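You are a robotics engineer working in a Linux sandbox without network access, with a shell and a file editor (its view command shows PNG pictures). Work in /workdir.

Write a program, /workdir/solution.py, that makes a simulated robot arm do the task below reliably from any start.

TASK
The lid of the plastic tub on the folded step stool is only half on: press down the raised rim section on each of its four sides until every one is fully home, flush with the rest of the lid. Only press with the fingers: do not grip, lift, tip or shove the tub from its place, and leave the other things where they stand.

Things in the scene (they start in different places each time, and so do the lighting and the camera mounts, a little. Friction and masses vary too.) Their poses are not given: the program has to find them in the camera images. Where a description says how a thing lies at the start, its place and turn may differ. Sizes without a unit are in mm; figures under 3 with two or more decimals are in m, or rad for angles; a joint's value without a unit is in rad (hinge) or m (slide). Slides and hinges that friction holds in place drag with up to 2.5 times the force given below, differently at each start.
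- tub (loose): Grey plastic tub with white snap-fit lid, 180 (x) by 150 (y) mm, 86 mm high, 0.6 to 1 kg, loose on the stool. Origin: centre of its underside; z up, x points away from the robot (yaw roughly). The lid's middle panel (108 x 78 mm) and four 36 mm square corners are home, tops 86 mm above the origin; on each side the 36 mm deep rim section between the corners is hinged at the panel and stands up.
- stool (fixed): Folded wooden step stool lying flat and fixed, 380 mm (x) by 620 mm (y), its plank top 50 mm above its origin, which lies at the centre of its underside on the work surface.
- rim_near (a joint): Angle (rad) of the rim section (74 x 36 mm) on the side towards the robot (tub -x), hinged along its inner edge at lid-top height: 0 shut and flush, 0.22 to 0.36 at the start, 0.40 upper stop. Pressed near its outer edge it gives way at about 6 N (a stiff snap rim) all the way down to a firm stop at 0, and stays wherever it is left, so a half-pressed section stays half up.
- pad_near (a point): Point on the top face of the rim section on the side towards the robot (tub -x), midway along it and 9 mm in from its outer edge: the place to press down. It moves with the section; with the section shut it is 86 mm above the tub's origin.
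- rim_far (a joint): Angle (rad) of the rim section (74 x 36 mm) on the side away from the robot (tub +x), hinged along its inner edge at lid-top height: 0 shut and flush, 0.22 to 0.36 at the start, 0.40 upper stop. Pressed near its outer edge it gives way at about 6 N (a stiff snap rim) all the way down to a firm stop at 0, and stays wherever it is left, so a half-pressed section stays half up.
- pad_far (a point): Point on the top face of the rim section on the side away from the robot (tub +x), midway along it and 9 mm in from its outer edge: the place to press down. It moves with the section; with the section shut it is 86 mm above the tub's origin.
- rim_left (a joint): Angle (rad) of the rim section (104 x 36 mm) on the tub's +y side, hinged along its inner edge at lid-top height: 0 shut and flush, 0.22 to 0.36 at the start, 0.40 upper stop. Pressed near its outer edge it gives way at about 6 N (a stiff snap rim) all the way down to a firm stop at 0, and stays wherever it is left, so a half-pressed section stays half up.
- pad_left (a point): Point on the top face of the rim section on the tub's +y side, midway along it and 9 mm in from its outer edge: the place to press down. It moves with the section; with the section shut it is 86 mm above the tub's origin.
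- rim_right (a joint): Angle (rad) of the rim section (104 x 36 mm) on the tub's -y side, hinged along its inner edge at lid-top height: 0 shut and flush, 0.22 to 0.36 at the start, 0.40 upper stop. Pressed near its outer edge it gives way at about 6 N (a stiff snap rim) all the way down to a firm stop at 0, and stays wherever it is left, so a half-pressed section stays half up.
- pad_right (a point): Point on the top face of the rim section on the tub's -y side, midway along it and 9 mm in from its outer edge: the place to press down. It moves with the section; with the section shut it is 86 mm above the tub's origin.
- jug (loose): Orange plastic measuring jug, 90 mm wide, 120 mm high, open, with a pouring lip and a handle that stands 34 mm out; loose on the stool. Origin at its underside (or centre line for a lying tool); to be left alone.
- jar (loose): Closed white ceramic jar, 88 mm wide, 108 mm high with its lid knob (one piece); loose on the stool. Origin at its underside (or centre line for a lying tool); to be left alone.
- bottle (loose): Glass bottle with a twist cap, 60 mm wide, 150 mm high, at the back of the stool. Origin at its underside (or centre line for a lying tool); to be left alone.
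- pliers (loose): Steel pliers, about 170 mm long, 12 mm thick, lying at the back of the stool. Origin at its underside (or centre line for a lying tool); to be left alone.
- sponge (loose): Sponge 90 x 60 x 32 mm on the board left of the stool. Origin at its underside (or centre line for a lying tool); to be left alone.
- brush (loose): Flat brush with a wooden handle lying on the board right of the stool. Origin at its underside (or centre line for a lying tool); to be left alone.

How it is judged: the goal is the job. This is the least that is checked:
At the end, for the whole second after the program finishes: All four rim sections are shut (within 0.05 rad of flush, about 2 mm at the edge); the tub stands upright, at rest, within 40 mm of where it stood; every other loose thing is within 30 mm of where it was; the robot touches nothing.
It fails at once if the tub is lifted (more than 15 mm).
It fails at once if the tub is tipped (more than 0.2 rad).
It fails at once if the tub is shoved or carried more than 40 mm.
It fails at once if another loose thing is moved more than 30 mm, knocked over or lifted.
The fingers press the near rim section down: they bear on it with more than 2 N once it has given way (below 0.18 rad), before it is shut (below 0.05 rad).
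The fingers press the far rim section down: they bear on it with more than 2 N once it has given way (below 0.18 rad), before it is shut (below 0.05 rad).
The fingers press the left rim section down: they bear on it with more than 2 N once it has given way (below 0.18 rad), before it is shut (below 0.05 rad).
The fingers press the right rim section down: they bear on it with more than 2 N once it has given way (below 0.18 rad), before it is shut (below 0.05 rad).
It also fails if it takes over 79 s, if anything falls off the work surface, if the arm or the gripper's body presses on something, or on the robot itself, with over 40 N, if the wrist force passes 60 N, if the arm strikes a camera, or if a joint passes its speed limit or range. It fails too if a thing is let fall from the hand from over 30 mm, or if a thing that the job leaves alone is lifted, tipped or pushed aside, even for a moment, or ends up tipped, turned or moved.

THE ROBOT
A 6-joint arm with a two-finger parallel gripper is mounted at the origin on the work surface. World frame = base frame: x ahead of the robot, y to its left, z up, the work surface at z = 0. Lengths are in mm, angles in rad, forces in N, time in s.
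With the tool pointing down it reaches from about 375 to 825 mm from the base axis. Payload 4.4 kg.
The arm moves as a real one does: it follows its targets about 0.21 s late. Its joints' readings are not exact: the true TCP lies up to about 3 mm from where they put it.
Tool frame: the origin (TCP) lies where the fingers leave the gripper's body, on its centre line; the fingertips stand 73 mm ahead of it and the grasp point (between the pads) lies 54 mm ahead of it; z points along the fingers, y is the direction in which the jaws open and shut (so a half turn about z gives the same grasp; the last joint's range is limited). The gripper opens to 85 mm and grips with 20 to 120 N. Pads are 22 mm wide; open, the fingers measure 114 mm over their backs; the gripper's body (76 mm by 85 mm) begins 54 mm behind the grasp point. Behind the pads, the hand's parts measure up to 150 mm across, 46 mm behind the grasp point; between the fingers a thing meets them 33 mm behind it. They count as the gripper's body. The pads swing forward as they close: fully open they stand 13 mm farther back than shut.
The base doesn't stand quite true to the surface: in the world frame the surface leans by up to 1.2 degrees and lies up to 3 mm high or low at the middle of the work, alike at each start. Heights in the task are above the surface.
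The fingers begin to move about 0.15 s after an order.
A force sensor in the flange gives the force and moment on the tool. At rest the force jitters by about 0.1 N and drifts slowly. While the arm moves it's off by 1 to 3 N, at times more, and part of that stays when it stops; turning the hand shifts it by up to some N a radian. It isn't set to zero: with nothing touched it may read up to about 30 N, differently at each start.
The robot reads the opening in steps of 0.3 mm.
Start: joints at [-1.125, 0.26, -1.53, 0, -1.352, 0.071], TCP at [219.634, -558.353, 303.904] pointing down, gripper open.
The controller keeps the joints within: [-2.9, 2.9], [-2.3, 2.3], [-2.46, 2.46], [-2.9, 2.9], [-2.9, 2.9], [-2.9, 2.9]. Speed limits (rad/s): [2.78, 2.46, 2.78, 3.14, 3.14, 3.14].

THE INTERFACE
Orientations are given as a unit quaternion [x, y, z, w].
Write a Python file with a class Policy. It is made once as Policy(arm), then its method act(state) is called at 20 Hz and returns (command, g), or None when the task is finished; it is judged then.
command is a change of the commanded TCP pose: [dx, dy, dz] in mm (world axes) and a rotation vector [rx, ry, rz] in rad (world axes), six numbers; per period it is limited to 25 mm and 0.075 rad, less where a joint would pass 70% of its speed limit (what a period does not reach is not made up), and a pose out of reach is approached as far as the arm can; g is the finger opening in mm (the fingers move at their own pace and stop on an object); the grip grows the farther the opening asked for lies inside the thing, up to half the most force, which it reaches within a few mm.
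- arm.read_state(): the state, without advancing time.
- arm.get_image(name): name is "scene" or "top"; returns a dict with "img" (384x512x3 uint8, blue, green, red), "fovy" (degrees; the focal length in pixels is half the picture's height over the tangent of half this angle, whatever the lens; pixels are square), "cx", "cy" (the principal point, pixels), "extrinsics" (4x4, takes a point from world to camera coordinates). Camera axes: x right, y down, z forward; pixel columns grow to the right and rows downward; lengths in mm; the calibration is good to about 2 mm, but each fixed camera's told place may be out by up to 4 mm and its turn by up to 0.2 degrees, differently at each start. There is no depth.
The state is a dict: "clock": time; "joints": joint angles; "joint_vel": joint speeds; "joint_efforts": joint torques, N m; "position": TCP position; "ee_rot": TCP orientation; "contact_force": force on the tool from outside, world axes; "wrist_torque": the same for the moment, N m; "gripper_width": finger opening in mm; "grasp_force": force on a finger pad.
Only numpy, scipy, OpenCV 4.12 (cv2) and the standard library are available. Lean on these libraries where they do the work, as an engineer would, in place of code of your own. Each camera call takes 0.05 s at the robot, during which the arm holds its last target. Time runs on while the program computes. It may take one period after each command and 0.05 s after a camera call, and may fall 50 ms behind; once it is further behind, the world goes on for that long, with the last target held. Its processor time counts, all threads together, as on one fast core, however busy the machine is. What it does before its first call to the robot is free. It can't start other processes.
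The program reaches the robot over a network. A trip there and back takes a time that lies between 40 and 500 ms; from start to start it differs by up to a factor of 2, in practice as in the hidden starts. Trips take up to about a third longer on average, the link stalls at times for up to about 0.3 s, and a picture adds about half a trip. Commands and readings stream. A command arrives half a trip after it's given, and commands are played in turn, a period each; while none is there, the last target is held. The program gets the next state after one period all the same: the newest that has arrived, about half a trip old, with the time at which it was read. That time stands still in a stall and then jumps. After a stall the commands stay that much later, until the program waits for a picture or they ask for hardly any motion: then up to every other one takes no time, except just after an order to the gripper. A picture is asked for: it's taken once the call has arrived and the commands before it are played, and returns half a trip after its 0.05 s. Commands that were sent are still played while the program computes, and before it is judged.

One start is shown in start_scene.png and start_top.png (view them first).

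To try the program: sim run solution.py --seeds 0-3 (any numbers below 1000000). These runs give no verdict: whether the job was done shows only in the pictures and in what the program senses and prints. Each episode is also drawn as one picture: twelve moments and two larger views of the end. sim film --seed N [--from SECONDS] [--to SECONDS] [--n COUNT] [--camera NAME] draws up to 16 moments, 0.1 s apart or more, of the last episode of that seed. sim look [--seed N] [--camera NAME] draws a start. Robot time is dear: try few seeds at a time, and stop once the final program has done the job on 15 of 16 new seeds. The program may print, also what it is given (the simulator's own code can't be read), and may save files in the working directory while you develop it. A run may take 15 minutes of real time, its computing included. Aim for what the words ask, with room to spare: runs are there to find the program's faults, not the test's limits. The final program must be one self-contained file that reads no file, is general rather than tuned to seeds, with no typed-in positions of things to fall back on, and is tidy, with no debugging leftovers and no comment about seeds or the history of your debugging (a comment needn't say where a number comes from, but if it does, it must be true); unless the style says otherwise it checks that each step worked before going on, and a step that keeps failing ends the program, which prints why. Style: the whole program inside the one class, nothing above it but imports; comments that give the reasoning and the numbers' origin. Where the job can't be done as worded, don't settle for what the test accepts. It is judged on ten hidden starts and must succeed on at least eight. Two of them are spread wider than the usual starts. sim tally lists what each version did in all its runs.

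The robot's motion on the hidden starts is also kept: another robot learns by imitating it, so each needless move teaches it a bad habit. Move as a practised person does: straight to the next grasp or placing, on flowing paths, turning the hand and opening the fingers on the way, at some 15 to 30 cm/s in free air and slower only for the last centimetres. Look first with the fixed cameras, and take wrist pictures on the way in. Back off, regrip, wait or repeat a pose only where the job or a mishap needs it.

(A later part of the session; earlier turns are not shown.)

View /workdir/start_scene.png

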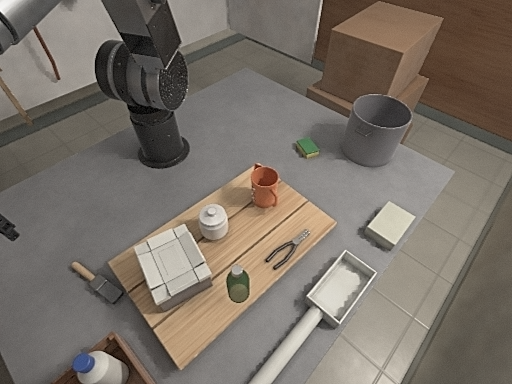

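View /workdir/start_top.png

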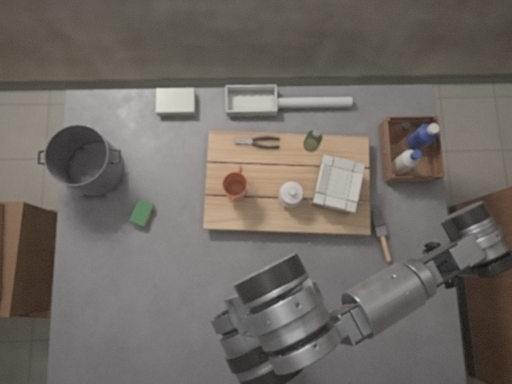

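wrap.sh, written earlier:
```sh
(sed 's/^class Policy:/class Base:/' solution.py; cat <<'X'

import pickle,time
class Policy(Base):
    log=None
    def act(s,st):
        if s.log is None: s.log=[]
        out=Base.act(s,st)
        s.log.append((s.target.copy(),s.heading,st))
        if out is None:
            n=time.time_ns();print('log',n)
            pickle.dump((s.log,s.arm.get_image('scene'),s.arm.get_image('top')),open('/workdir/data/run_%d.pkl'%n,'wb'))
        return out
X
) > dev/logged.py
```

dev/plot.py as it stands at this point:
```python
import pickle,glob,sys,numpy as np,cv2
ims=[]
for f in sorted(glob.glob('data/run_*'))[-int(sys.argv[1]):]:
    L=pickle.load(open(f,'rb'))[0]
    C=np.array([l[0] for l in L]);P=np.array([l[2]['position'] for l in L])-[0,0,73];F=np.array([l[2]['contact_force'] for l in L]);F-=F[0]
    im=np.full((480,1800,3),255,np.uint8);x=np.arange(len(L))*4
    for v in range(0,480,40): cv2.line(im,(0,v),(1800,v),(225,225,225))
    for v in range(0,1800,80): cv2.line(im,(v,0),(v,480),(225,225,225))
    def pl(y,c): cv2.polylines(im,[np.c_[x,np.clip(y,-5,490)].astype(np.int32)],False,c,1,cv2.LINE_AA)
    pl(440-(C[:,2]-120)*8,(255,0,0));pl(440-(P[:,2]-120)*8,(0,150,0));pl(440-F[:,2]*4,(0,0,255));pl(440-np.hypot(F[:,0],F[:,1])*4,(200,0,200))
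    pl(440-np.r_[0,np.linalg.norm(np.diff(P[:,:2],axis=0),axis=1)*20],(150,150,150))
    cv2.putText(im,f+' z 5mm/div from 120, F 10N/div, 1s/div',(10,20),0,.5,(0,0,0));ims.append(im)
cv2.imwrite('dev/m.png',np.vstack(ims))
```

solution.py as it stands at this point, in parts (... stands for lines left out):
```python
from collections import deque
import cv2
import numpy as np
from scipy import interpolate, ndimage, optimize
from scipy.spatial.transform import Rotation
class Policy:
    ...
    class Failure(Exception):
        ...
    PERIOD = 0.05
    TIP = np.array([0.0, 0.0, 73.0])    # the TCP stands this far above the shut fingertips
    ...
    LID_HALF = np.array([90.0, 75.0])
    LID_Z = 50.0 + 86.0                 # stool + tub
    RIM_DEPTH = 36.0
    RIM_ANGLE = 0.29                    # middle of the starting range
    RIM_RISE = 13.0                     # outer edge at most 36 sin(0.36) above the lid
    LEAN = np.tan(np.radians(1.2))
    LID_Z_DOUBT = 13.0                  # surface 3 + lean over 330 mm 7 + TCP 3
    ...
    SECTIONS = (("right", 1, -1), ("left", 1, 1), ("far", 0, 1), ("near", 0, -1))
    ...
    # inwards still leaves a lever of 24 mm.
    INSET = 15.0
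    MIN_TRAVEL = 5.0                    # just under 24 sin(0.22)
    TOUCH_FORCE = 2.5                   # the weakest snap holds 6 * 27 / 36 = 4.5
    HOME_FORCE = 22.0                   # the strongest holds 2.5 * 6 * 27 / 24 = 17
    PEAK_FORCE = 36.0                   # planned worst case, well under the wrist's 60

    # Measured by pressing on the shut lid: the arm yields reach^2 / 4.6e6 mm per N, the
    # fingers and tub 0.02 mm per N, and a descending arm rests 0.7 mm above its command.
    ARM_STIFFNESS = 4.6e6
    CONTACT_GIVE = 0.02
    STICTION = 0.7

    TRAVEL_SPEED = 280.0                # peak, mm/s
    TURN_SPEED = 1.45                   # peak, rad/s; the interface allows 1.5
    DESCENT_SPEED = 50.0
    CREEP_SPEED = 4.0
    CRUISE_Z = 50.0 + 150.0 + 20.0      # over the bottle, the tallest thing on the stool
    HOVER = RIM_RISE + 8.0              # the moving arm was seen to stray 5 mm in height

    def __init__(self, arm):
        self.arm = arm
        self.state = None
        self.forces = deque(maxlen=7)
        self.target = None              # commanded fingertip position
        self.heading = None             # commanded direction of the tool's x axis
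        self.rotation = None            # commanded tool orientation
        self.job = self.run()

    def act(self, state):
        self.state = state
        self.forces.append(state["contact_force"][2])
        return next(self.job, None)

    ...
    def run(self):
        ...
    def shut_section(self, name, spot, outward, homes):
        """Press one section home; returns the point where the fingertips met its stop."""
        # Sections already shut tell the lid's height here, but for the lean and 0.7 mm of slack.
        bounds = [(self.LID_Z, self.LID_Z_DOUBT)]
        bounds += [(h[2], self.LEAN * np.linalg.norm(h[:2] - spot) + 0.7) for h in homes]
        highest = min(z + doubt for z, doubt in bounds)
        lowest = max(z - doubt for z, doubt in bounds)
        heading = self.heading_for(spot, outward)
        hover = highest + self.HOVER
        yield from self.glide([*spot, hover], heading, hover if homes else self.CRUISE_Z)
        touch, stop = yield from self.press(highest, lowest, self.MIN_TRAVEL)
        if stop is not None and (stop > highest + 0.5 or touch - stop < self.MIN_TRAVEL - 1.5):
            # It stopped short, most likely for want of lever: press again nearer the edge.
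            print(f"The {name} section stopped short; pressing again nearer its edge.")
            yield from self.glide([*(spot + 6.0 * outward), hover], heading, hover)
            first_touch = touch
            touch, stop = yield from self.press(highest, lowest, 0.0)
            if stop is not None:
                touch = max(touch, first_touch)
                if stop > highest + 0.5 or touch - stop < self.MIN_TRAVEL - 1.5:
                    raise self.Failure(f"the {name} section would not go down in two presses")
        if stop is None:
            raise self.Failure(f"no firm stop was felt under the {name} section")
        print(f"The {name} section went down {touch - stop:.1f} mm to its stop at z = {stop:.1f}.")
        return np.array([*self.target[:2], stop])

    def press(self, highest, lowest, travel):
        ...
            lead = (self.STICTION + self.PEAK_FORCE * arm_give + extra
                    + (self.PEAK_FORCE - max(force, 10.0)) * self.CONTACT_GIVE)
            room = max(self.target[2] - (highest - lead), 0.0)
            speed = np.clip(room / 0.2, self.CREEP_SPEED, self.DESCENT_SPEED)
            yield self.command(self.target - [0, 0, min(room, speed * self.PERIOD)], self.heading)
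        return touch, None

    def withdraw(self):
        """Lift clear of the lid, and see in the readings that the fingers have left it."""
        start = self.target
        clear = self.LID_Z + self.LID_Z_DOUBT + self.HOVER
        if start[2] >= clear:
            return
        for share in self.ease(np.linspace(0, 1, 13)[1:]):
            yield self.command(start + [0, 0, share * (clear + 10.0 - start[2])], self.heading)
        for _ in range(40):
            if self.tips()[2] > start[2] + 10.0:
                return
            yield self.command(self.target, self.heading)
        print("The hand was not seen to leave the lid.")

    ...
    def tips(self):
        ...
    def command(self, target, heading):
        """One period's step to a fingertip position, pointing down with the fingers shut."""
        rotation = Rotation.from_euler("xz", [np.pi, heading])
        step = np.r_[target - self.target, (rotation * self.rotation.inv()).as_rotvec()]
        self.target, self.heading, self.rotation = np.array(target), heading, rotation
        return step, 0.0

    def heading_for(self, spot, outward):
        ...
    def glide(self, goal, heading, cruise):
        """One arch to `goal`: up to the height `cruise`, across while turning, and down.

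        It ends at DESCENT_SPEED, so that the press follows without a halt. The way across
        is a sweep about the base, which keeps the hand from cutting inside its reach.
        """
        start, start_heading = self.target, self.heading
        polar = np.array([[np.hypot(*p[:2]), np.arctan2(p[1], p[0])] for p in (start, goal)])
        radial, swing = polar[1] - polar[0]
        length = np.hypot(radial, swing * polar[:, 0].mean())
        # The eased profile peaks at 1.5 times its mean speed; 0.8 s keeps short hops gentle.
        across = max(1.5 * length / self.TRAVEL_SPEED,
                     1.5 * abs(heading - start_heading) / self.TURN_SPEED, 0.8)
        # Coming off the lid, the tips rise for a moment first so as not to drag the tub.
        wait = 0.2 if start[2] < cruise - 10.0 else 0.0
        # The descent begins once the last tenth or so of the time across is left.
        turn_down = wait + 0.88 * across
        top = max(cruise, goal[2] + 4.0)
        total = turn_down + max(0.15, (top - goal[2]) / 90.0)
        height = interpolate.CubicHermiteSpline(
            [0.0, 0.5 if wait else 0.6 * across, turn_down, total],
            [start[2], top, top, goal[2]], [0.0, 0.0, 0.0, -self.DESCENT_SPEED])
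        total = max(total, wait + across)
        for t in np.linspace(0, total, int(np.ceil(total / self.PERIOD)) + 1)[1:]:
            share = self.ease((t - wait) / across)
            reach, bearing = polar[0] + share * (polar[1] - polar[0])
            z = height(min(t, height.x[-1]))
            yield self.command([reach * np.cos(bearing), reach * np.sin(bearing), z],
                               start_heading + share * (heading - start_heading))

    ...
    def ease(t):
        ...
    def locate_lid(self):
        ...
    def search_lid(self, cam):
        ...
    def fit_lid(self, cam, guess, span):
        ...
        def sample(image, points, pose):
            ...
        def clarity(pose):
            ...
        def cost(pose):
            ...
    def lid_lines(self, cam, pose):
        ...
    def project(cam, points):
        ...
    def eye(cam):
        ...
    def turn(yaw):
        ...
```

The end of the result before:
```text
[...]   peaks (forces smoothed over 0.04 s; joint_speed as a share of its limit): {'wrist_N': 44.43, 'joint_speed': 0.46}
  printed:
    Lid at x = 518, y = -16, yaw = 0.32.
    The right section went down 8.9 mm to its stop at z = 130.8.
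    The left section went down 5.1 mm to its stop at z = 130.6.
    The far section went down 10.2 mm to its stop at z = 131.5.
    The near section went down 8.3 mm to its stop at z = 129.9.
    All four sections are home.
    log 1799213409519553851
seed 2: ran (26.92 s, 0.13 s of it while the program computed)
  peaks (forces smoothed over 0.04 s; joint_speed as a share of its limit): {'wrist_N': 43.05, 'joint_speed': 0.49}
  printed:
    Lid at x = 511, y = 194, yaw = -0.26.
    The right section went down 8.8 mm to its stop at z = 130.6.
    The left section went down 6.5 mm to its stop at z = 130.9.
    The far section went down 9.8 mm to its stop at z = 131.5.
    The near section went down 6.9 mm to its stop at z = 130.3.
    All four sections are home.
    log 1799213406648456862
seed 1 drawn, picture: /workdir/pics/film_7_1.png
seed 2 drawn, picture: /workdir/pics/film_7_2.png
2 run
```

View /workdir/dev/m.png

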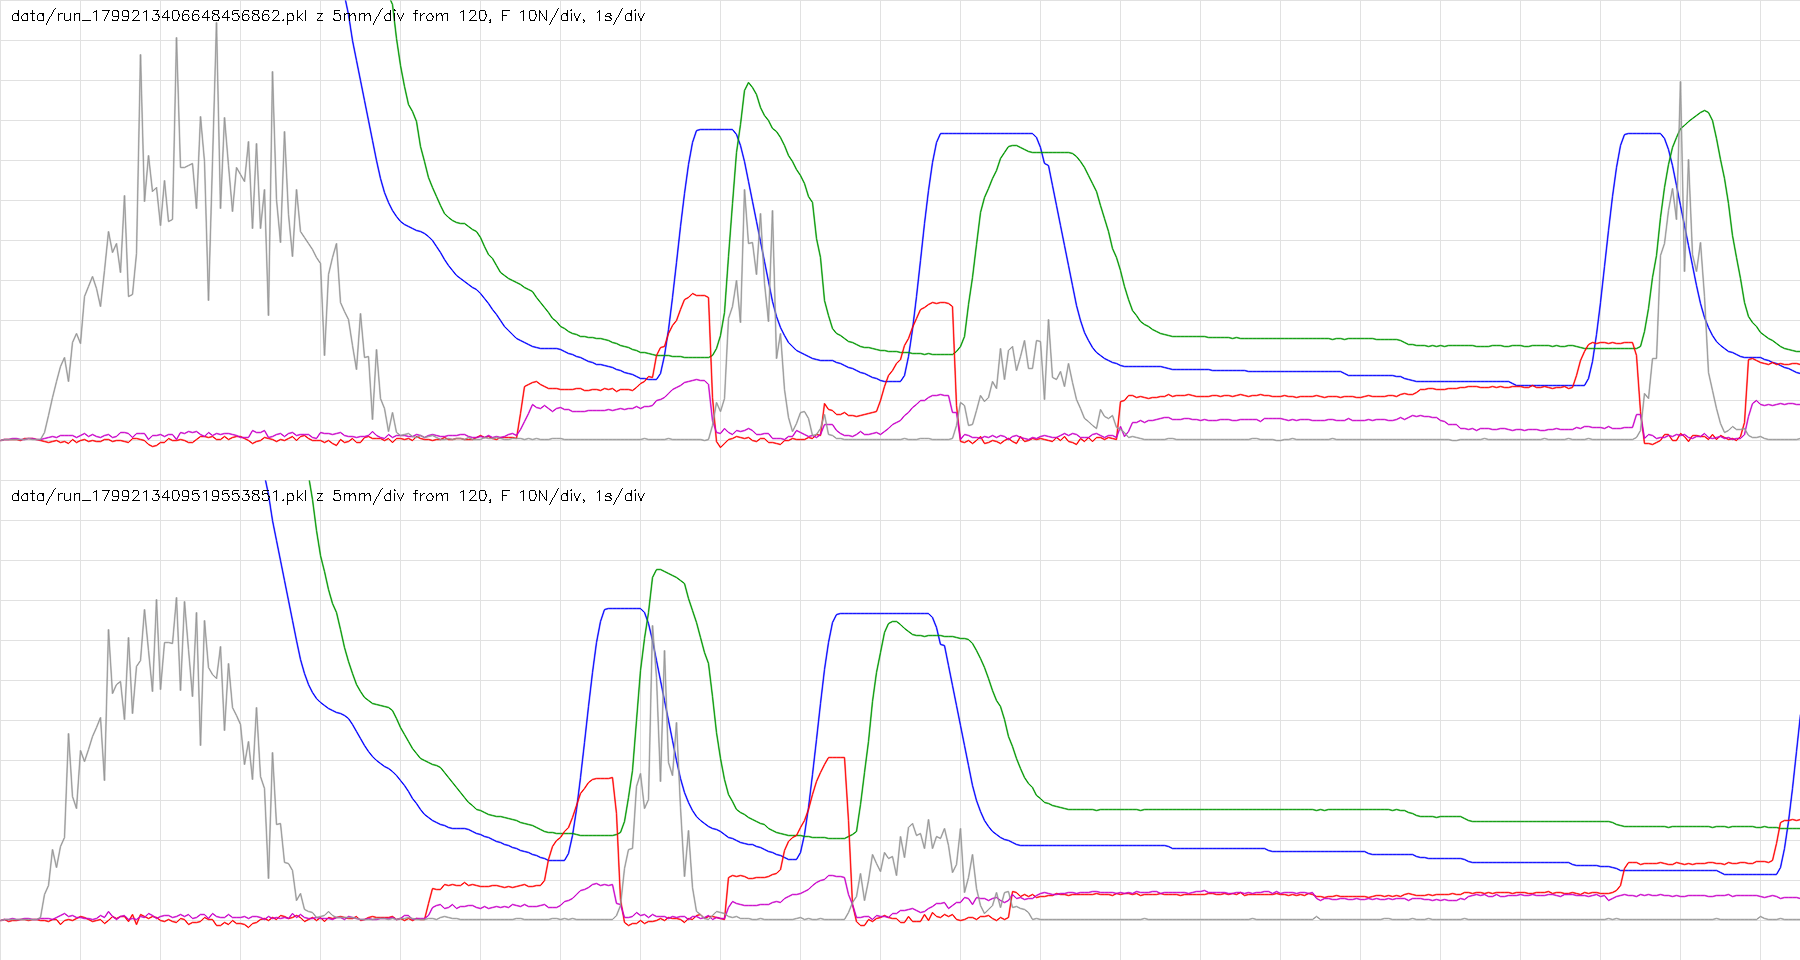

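```bash
cd /workdir; cat > dev/jt.py <<'E'
import pickle,glob,sys,numpy as np,cv2
from scipy.optimize import least_squares
k=np.array([0.17,345.69,375.96,513.92,-0.13,293.55])
def ik(p,psi):
    r=np.sqrt(p[0]**2+p[1]**2-42.9**2)-k[0];q1=np.arctan2(p[1],p[0])+np.arctan2(42.9,r)
    z=p[2]+73+k[5]-k[1];d=np.hypot(r,z)
    a=np.arctan2(r,z)-np.arccos((k[2]**2+d*d-k[3]**2)/(2*k[2]*d));b=np.arctan2(r-k[2]*np.sin(a),z-k[2]*np.cos(a))
    return np.array([q1,a,a-b,0,b-np.pi,q1-psi])
ims=[]
for f in sorted(glob.glob('data/run_*'))[-int(sys.argv[1]):]:
    L=pickle.load(open(f,'rb'))[0]
    C=np.array([ik(l[0]+[0.06,-.2,.59],l[1]) for l in L]);Q=np.array([l[2]['joints'] for l in L]);T=np.array([l[2]['joint_efforts'] for l in L])
    for j in(1,2,4):
        im=np.full((300,1800,3),255,np.uint8);x=np.arange(len(L))*3
        for v in range(0,300,30): cv2.line(im,(0,v),(1800,v),(225,225,225))
        def pl(y,c): cv2.polylines(im,[np.c_[x,np.clip(y,-5,490)].astype(np.int32)],False,c,1,cv2.LINE_AA)
        d=int(sys.argv[2]);Cd=np.r_[C[:1].repeat(d,0),C[:-d]]
        pl(150-(Q[:,j]-Cd[:,j])*1e4,(0,0,255));pl(150-np.gradient(Cd[:,j])*2e4,(255,0,0));pl(150-np.gradient(Q[:,j])*2e4,(0,150,0))
        pl(290-np.array([l[2]['contact_force'][2]-L[0][2]['contact_force'][2] for l in L])*2,(0,0,0))
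        cv2.putText(im,'j%d err 3mrad/div (red), cmd vel blue'%(j+1),(10,20),0,.5,(0,0,0));ims.append(im)
cv2.imwrite('dev/m.png',np.vstack(ims))
E
python3 dev/jt.py 2 12
```

View /workdir/dev/m.png

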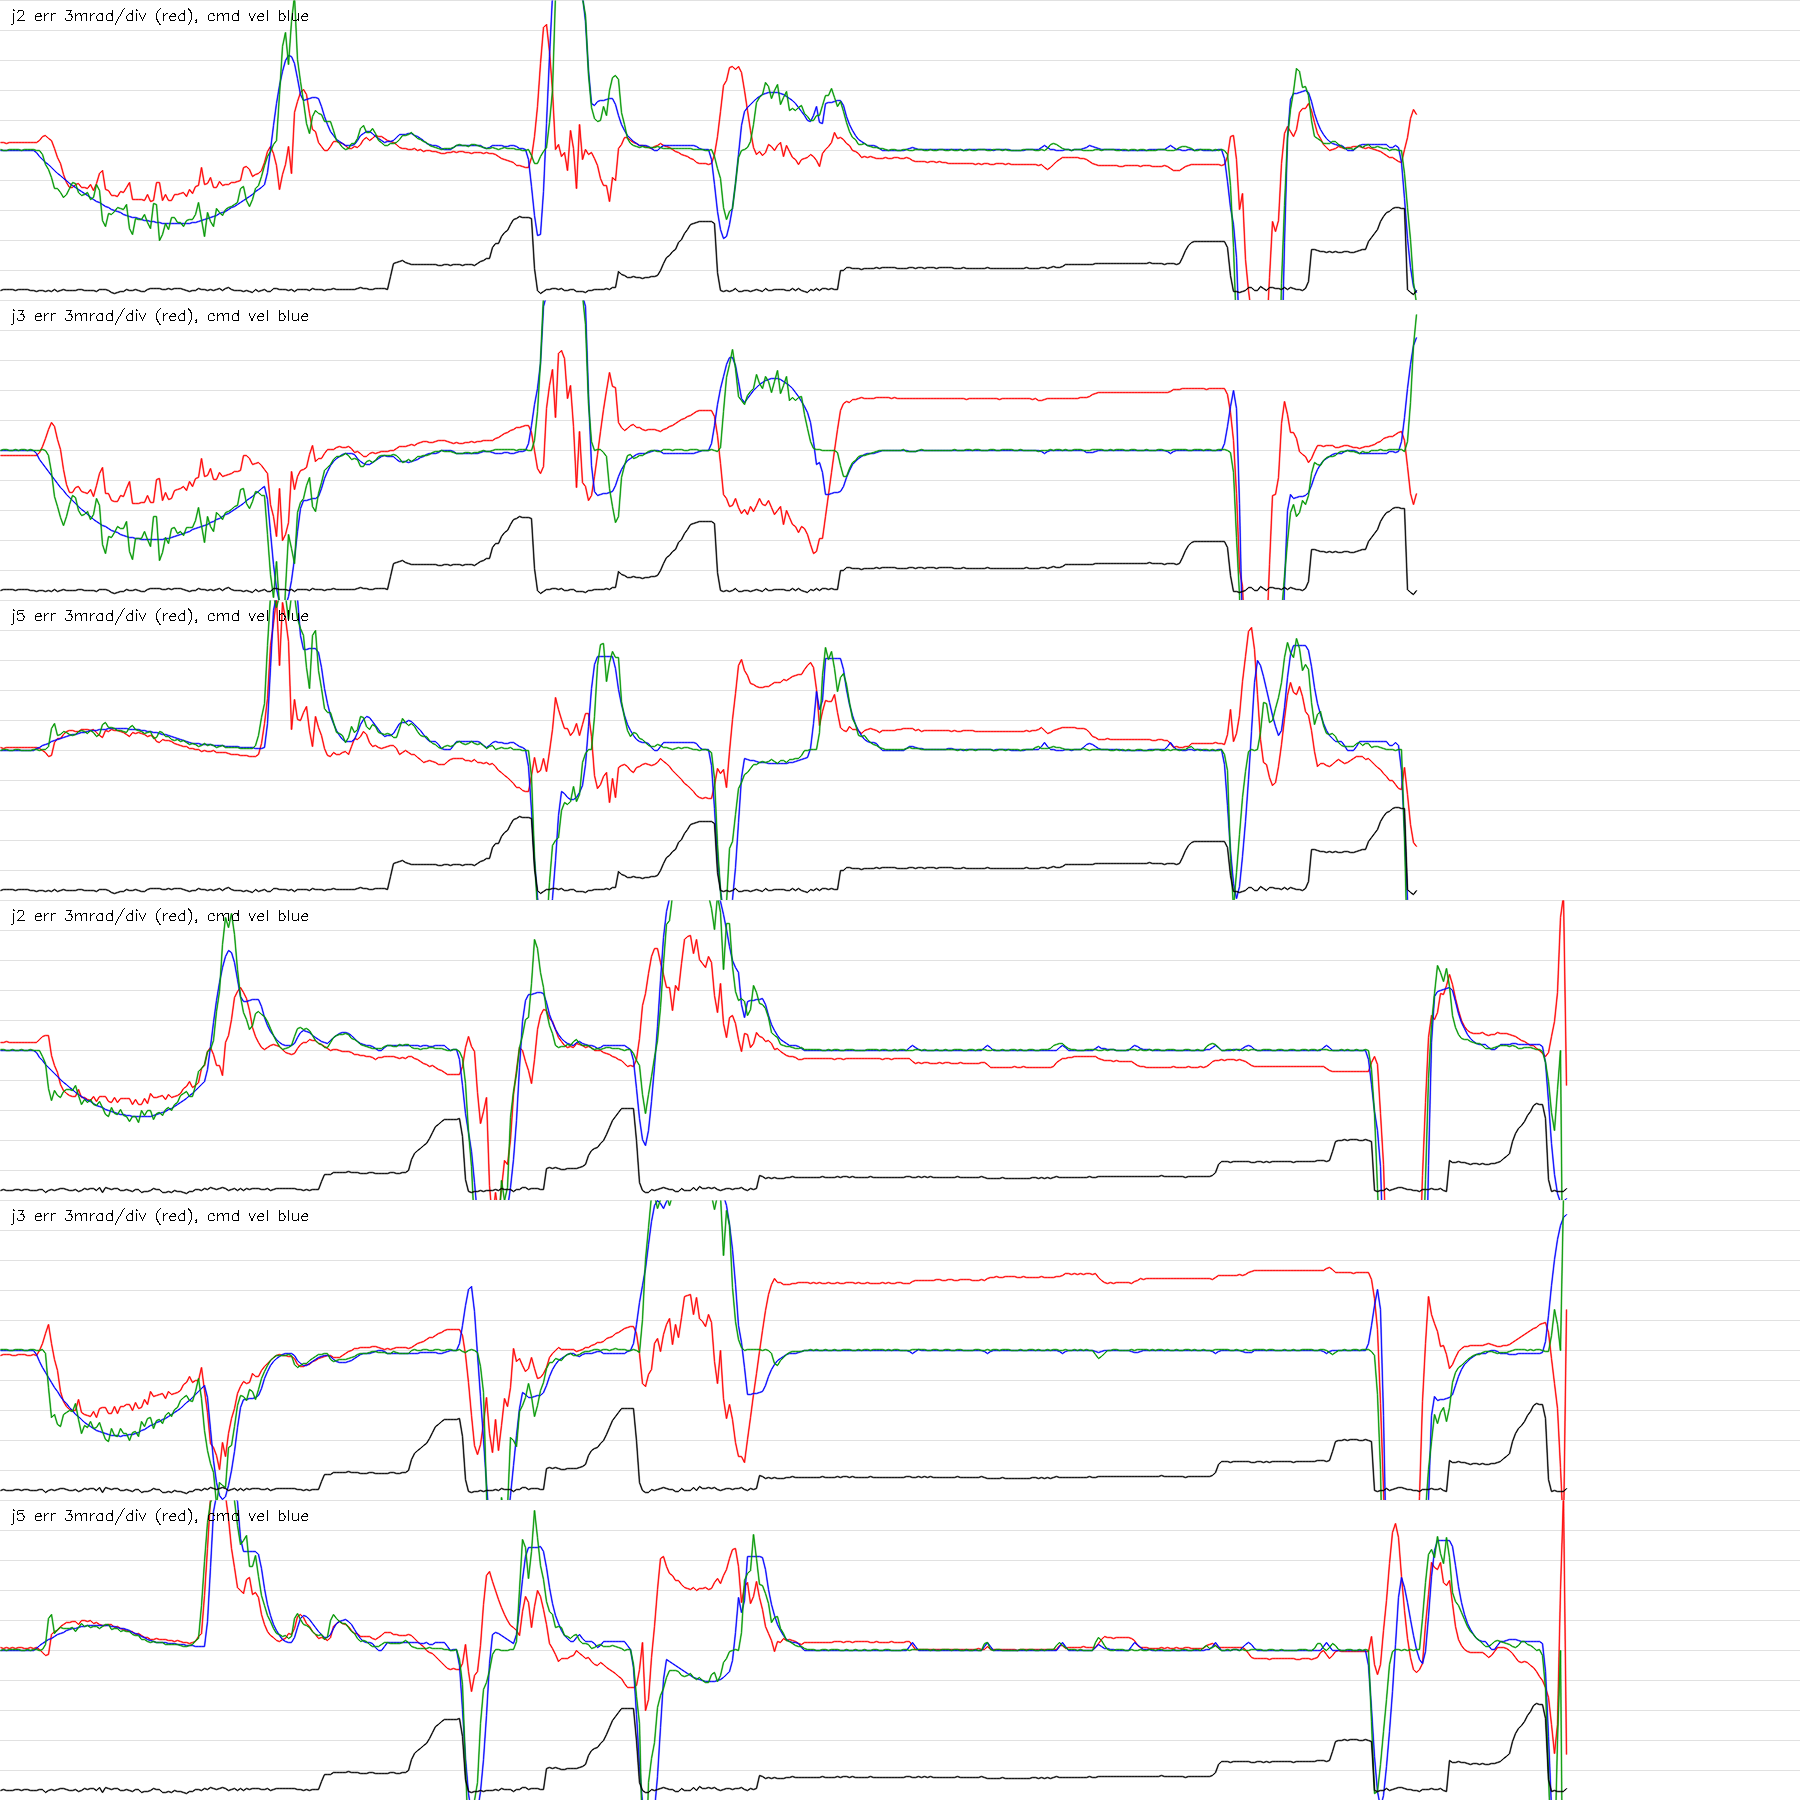

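```bash
cd /workdir; cat > dev/ed.py <<'E'
s=open('solution.py').read()
def rep(a,b):
    global s
    assert s.count(a)==1,a
    s=s.replace(a,b)
rep('''    # Measured by pressing on the shut lid: the arm yields reach^2 / 4.6e6 mm per N, the
    # fingers and tub 0.02 mm per N, and a descending arm rests 0.7 mm above its command.
    ARM_STIFFNESS = 4.6e6
    CONTACT_GIVE = 0.02
    STICTION = 0.7
''','''    # Measured by pressing on the shut lid: the arm yields reach^2 / 4.6e6 mm per N, the
    # fingers and tub 0.02 mm per N.
    ARM_STIFFNESS = 4.6e6
    CONTACT_GIVE = 0.02
''')
rep('''    CREEP_SPEED = 4.0
''','''    CREEP_SPEED = 5.0
''')
rep('''        self.forces = deque(maxlen=7)
''','''        self.forces = deque(maxlen=7)   # latest vertical force readings
        self.sent = deque(maxlen=40)    # commanded fingertip positions, newest first
        self.delays = deque([20], maxlen=7)     # periods by which the readings trail them
''')
rep('''        return next(self.job, None)
''','''        self.measure_delay()
        return next(self.job, None)
''')
a=s.index('        touch, stop = yield from self.press(highest, lowest, self.MIN_TRAVEL)')
b=s.index('    def withdraw(self)')
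s=s[:a]+'''        touch, stop = yield from self.press(name, highest, lowest, self.MIN_TRAVEL)

        def is_home():
            return stop[2] < highest + 0.5 and touch - stop[2] > self.MIN_TRAVEL - 1.0

        if not is_home():
            # Most likely the lever was too short. How much travel is left is now unknown.
            print(f"The {name} section stopped short; pressing again nearer its edge.")
            yield from self.glide([*(spot + 7.0 * outward), hover], heading, hover)
            second_touch, stop = yield from self.press(name, highest, lowest, 0.0)
            touch = max(touch, second_touch)
            if not is_home():
                raise self.Failure(f"the {name} section did not go down in two presses")
        print(f"The {name} section went down about {touch - stop[2]:.0f} mm "
              f"to its stop at z = {stop[2]:.1f}.")
        return stop

    def press(self, name, highest, lowest, travel):
        """Descend on to a stop that lies between two heights and at least `travel` below the
        first touch. Returns the last height free of touch and the point of the stop.

        A command shows in the readings up to 1 s later, and at the stop 1 mm of command adds
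        up to 20 N, so watching the force is not enough. The command is kept above a floor
        that gives at most PEAK_FORCE wherever the stop turns out to be.
        """
        give = (self.target[:2] @ self.target[:2]) / self.ARM_STIFFNESS + self.CONTACT_GIVE
        free_above = highest + self.RIM_RISE
        zero = free_z = clock = None
        touching = False
        stalled = 0
        for _ in range(round(15.0 / self.PERIOD)):
            stalled += self.state["clock"] == clock
            tips, clock = self.tips(), self.state["clock"]
            creep_floor = np.inf
            if tips[2] > free_above:
                # Zero the sensor on the way in, as every turn and move shifts it.
                zero, free_z = np.median(self.forces), tips[2]
            elif zero is not None:      # readings before that still show the previous press
                force = self.forces[-1] - zero
                touching = touching or force > self.TOUCH_FORCE
                if not touching:
                    free_z = tips[2]
                    highest = min(highest, free_z - travel)
                if force > self.HOME_FORCE:
                    return free_z, tips + [0, 0, (force - self.HOME_FORCE) * self.CONTACT_GIVE]
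                if tips[2] < lowest - 3.0:
                    break
                # The command that this reading answers gave this force, so a little deeper is
                # safe too. Reckoning from the command rather than the position read leaves
                # out the joints' friction, which holds the arm 0 to 4 mm above its command.
                age = min(int(np.median(self.delays)) + stalled, len(self.sent) - 1)
                creep_floor = self.sent[age][2] - (self.PEAK_FORCE - max(force, 10.0)) * give
            # Down to the highest place the stop can have, there is no need to creep.
            sure_floor = highest - self.HOME_FORCE * give
            speed = np.clip((self.target[2] - sure_floor) / 0.2, self.CREEP_SPEED, self.DESCENT_SPEED)
            drop = np.clip(self.target[2] - min(sure_floor, creep_floor), 0.0, speed * self.PERIOD)
            yield self.command(self.target - [0, 0, drop], self.heading)
        raise self.Failure(f"no firm stop was felt under the {name} section")

'''+s[b:]
rep('''        return step, 0.0
''','''        self.sent.appendleft(self.target)
        return step, 0.0

    def measure_delay(self):
        """While the hand moves across briskly, find how old the command is that it has reached."""
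        if len(self.sent) < 3:
            return
        path = np.array(self.sent)[:, :2]
        age = np.argmin(np.linalg.norm(path - self.tips()[:2], axis=1))
        if np.linalg.norm(np.gradient(path, axis=0)[age]) > 60.0 * self.PERIOD:
            self.delays.append(age + 1)     # one period to spare
''')
rep('''        # The descent begins once the last tenth or so of the time across is left.
        turn_down = wait + 0.88 * across
        top = max(cruise, goal[2] + 4.0)
        total = turn_down + max(0.15, (top - goal[2]) / 90.0)
        height = interpolate.CubicHermiteSpline(
            [0.0, 0.5 if wait else 0.6 * across, turn_down, total],
            [start[2], top, top, goal[2]], [0.0, 0.0, 0.0, -self.DESCENT_SPEED])
        total = max(total, wait + across)
''','''        # The descent overlaps the end of the way across, but by no more than its last 4 %
        # (12 % of the time), so that it happens over the lid.
        top = max(cruise, goal[2] + 4.0)
        descent = max(0.15, (top - goal[2]) / 90.0)
        total = wait + across + max(descent - 0.12 * across, 0.0)
        height = interpolate.CubicHermiteSpline(
            [0.0, 0.5 if wait else 0.6 * across, total - descent, total],
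            [start[2], top, top, goal[2]], [0.0, 0.0, 0.0, -self.DESCENT_SPEED])
''')
rep('''            z = height(min(t, height.x[-1]))
            yield self.command([reach * np.cos(bearing), reach * np.sin(bearing), z],''','''            yield self.command([reach * np.cos(bearing), reach * np.sin(bearing), height(t)],''')
open('solution.py','w').write(s)
E
python3 dev/ed.py; sh dev/wrap.sh; sim run dev/logged.py --seeds 10-12; python3 dev/plot.py 3
```

View /workdir/dev/m.png

```text
seed 10: ran (23.89 s, 0.12 s of it while the program computed)
  peaks (forces smoothed over 0.04 s; joint_speed as a share of its limit): {'wrist_N': 36.73, 'joint_speed': 0.47}
  printed:
    Lid at x = 537, y = 112, yaw = 0.28.
    The right section went down about 8 mm to its stop at z = 131.1.
    The left section went down about 9 mm to its stop at z = 130.9.
    The far section went down about 9 mm to its stop at z = 131.7.
    The near section went down about 7 mm to its stop at z = 130.3.
    All four sections are home.
    log 1799213554292638472
seed 11: ran (21.64 s, 0.12 s of it while the program computed)
  peaks (forces smoothed over 0.04 s; joint_speed as a share of its limit): {'wrist_N': 37.9, 'joint_speed': 0.48}
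  printed:
    Lid at x = 496, y = -186, yaw = -0.46.
    The right section went down about 9 mm to its stop at z = 129.7.
    The left section went down about 9 mm to its stop at z = 130.6.
    The far section went down about 10 mm to its stop at z = 130.7.
    The near section went down about 8 mm to its stop at z = 129.5.
    All four sections are home.
    log 1799213552797276931
seed 12: ran (22.95 s, 0.12 s of it while the program computed)
  peaks (forces smoothed over 0.04 s; joint_speed as a share of its limit): {'wrist_N': 38.3, 'joint_speed': 0.49}
  printed:
    Lid at x = 527, y = 70, yaw = -0.62.
    The right section went down about 7 mm to its stop at z = 130.4.
    The left section went down about 12 mm to its stop at z = 131.3.
    The far section went down about 10 mm to its stop at z = 131.4.
    The near section went down about 8 mm to its stop at z = 130.3.
    All four sections are home.
    log 1799213553676677488
seed 10 drawn, picture: /workdir/pics/film_10_10.png
seed 11 drawn, picture: /workdir/pics/film_10_11.png
seed 12 drawn, picture: /workdir/pics/film_10_12.png
3 run
```

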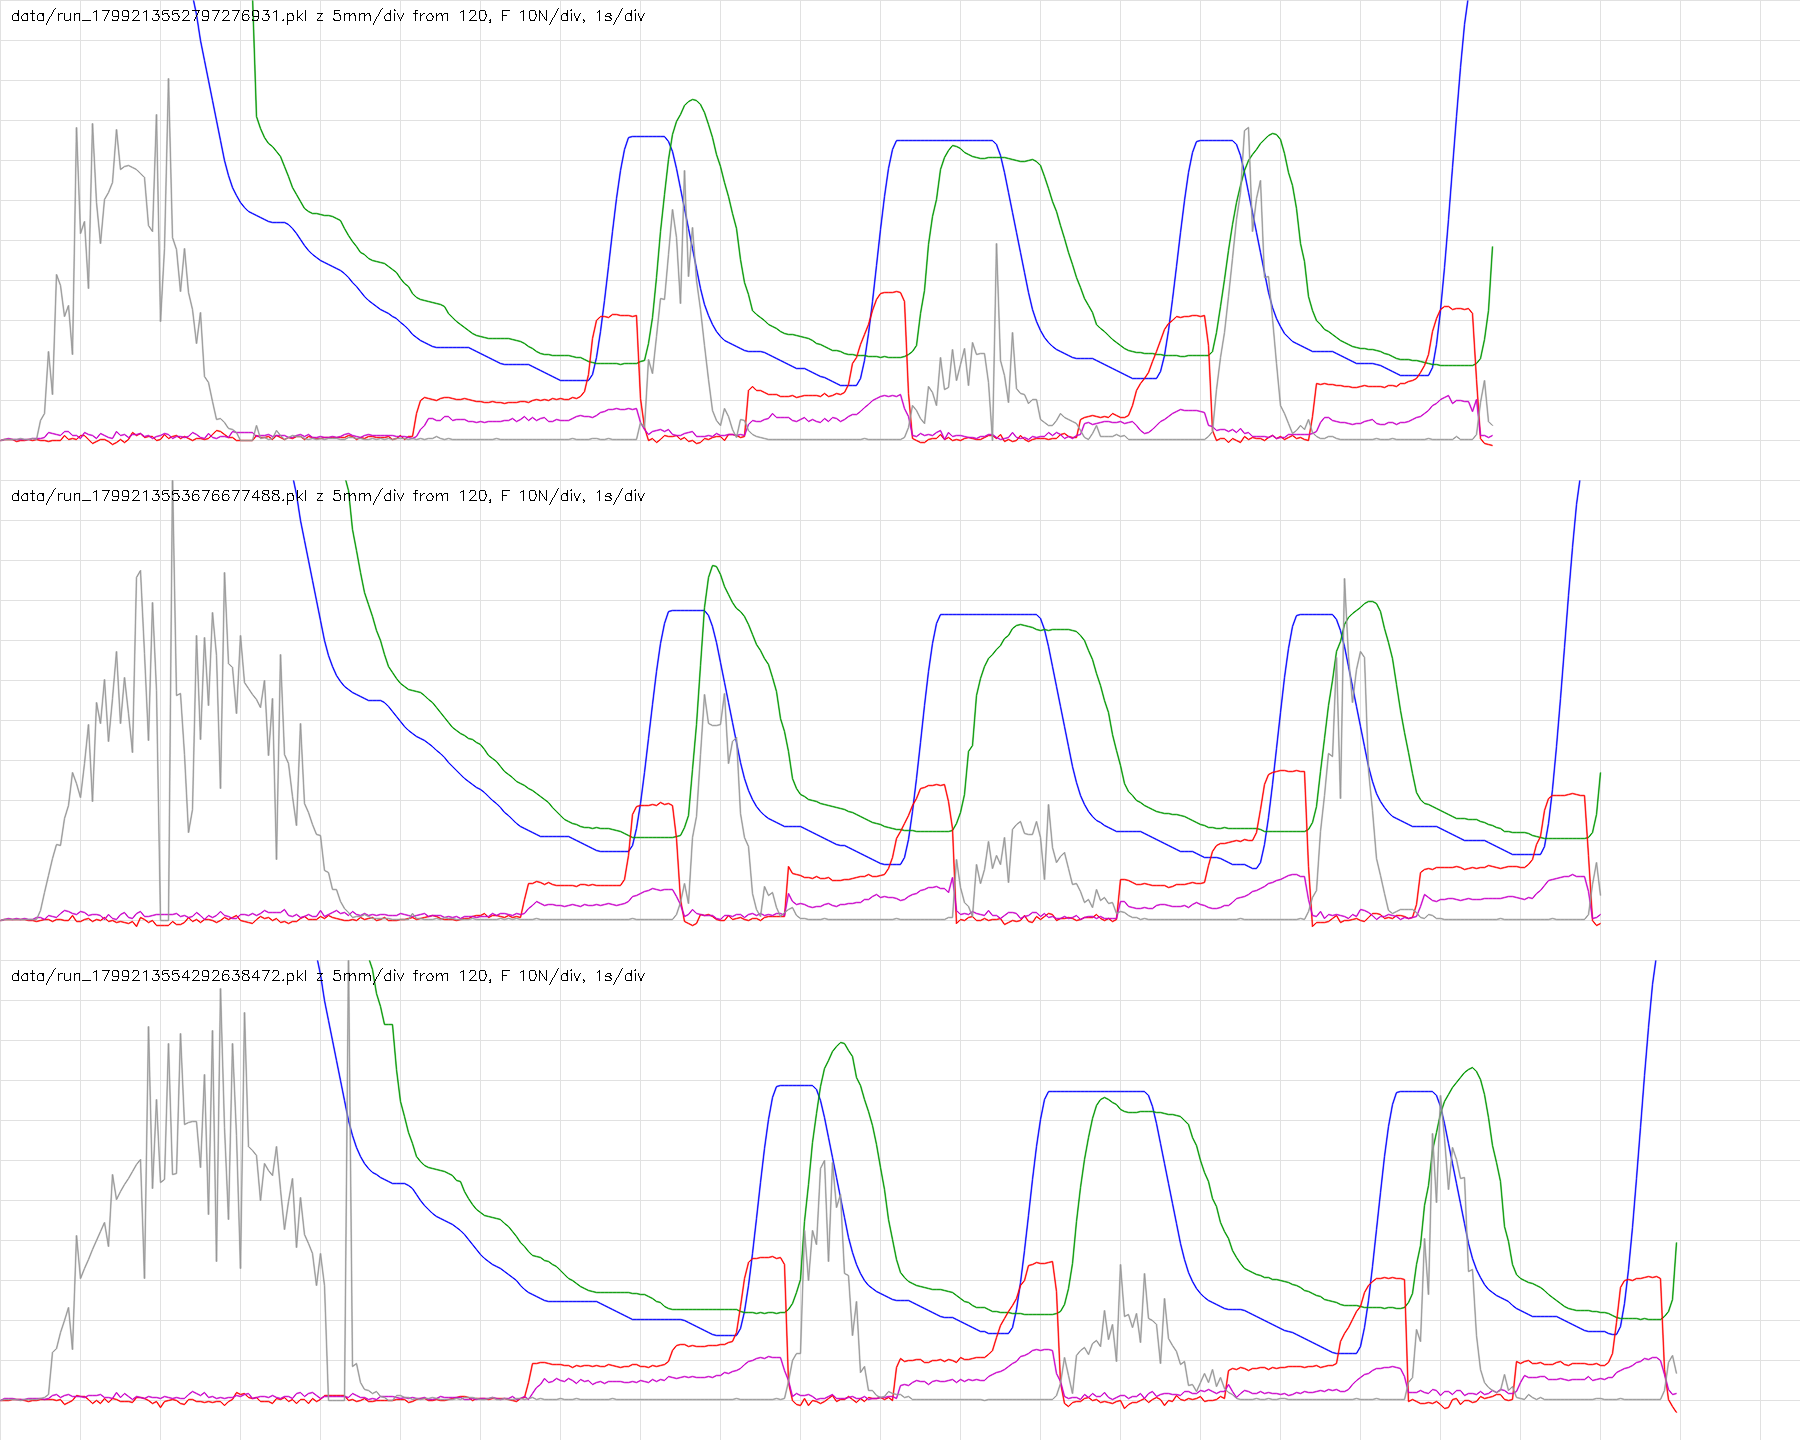

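```bash
cd /workdir; cat > dev/end.py <<'E'
import pickle,glob,sys,numpy as np,cv2
sys.path.insert(0,'.')
from solution import Policy
ims=[]
for f in sorted(glob.glob('data/run_*'))[-int(sys.argv[1]):]:
    L,sc,top=pickle.load(open(f,'rb'))
    C=np.array([l[0] for l in L]);c=C[C[:,2]<134];c=(c.max(0)+c.min(0))/2
    o=(Policy.project(sc,c)-55).astype(int)
    ims.append(cv2.resize(sc['img'][o[1]:o[1]+110,o[0]:o[0]+110],None,fx=5,fy=5,interpolation=cv2.INTER_CUBIC))
cv2.imwrite('dev/m2.png',np.hstack(ims))
E
python3 dev/end.py 3; sim film --seed 10 --from 4 --to 22 --n 16
```

View /workdir/dev/m2.png

View /workdir/pics/film_10_10.png

```text
picture: /workdir/pics/part_0_10.png
```

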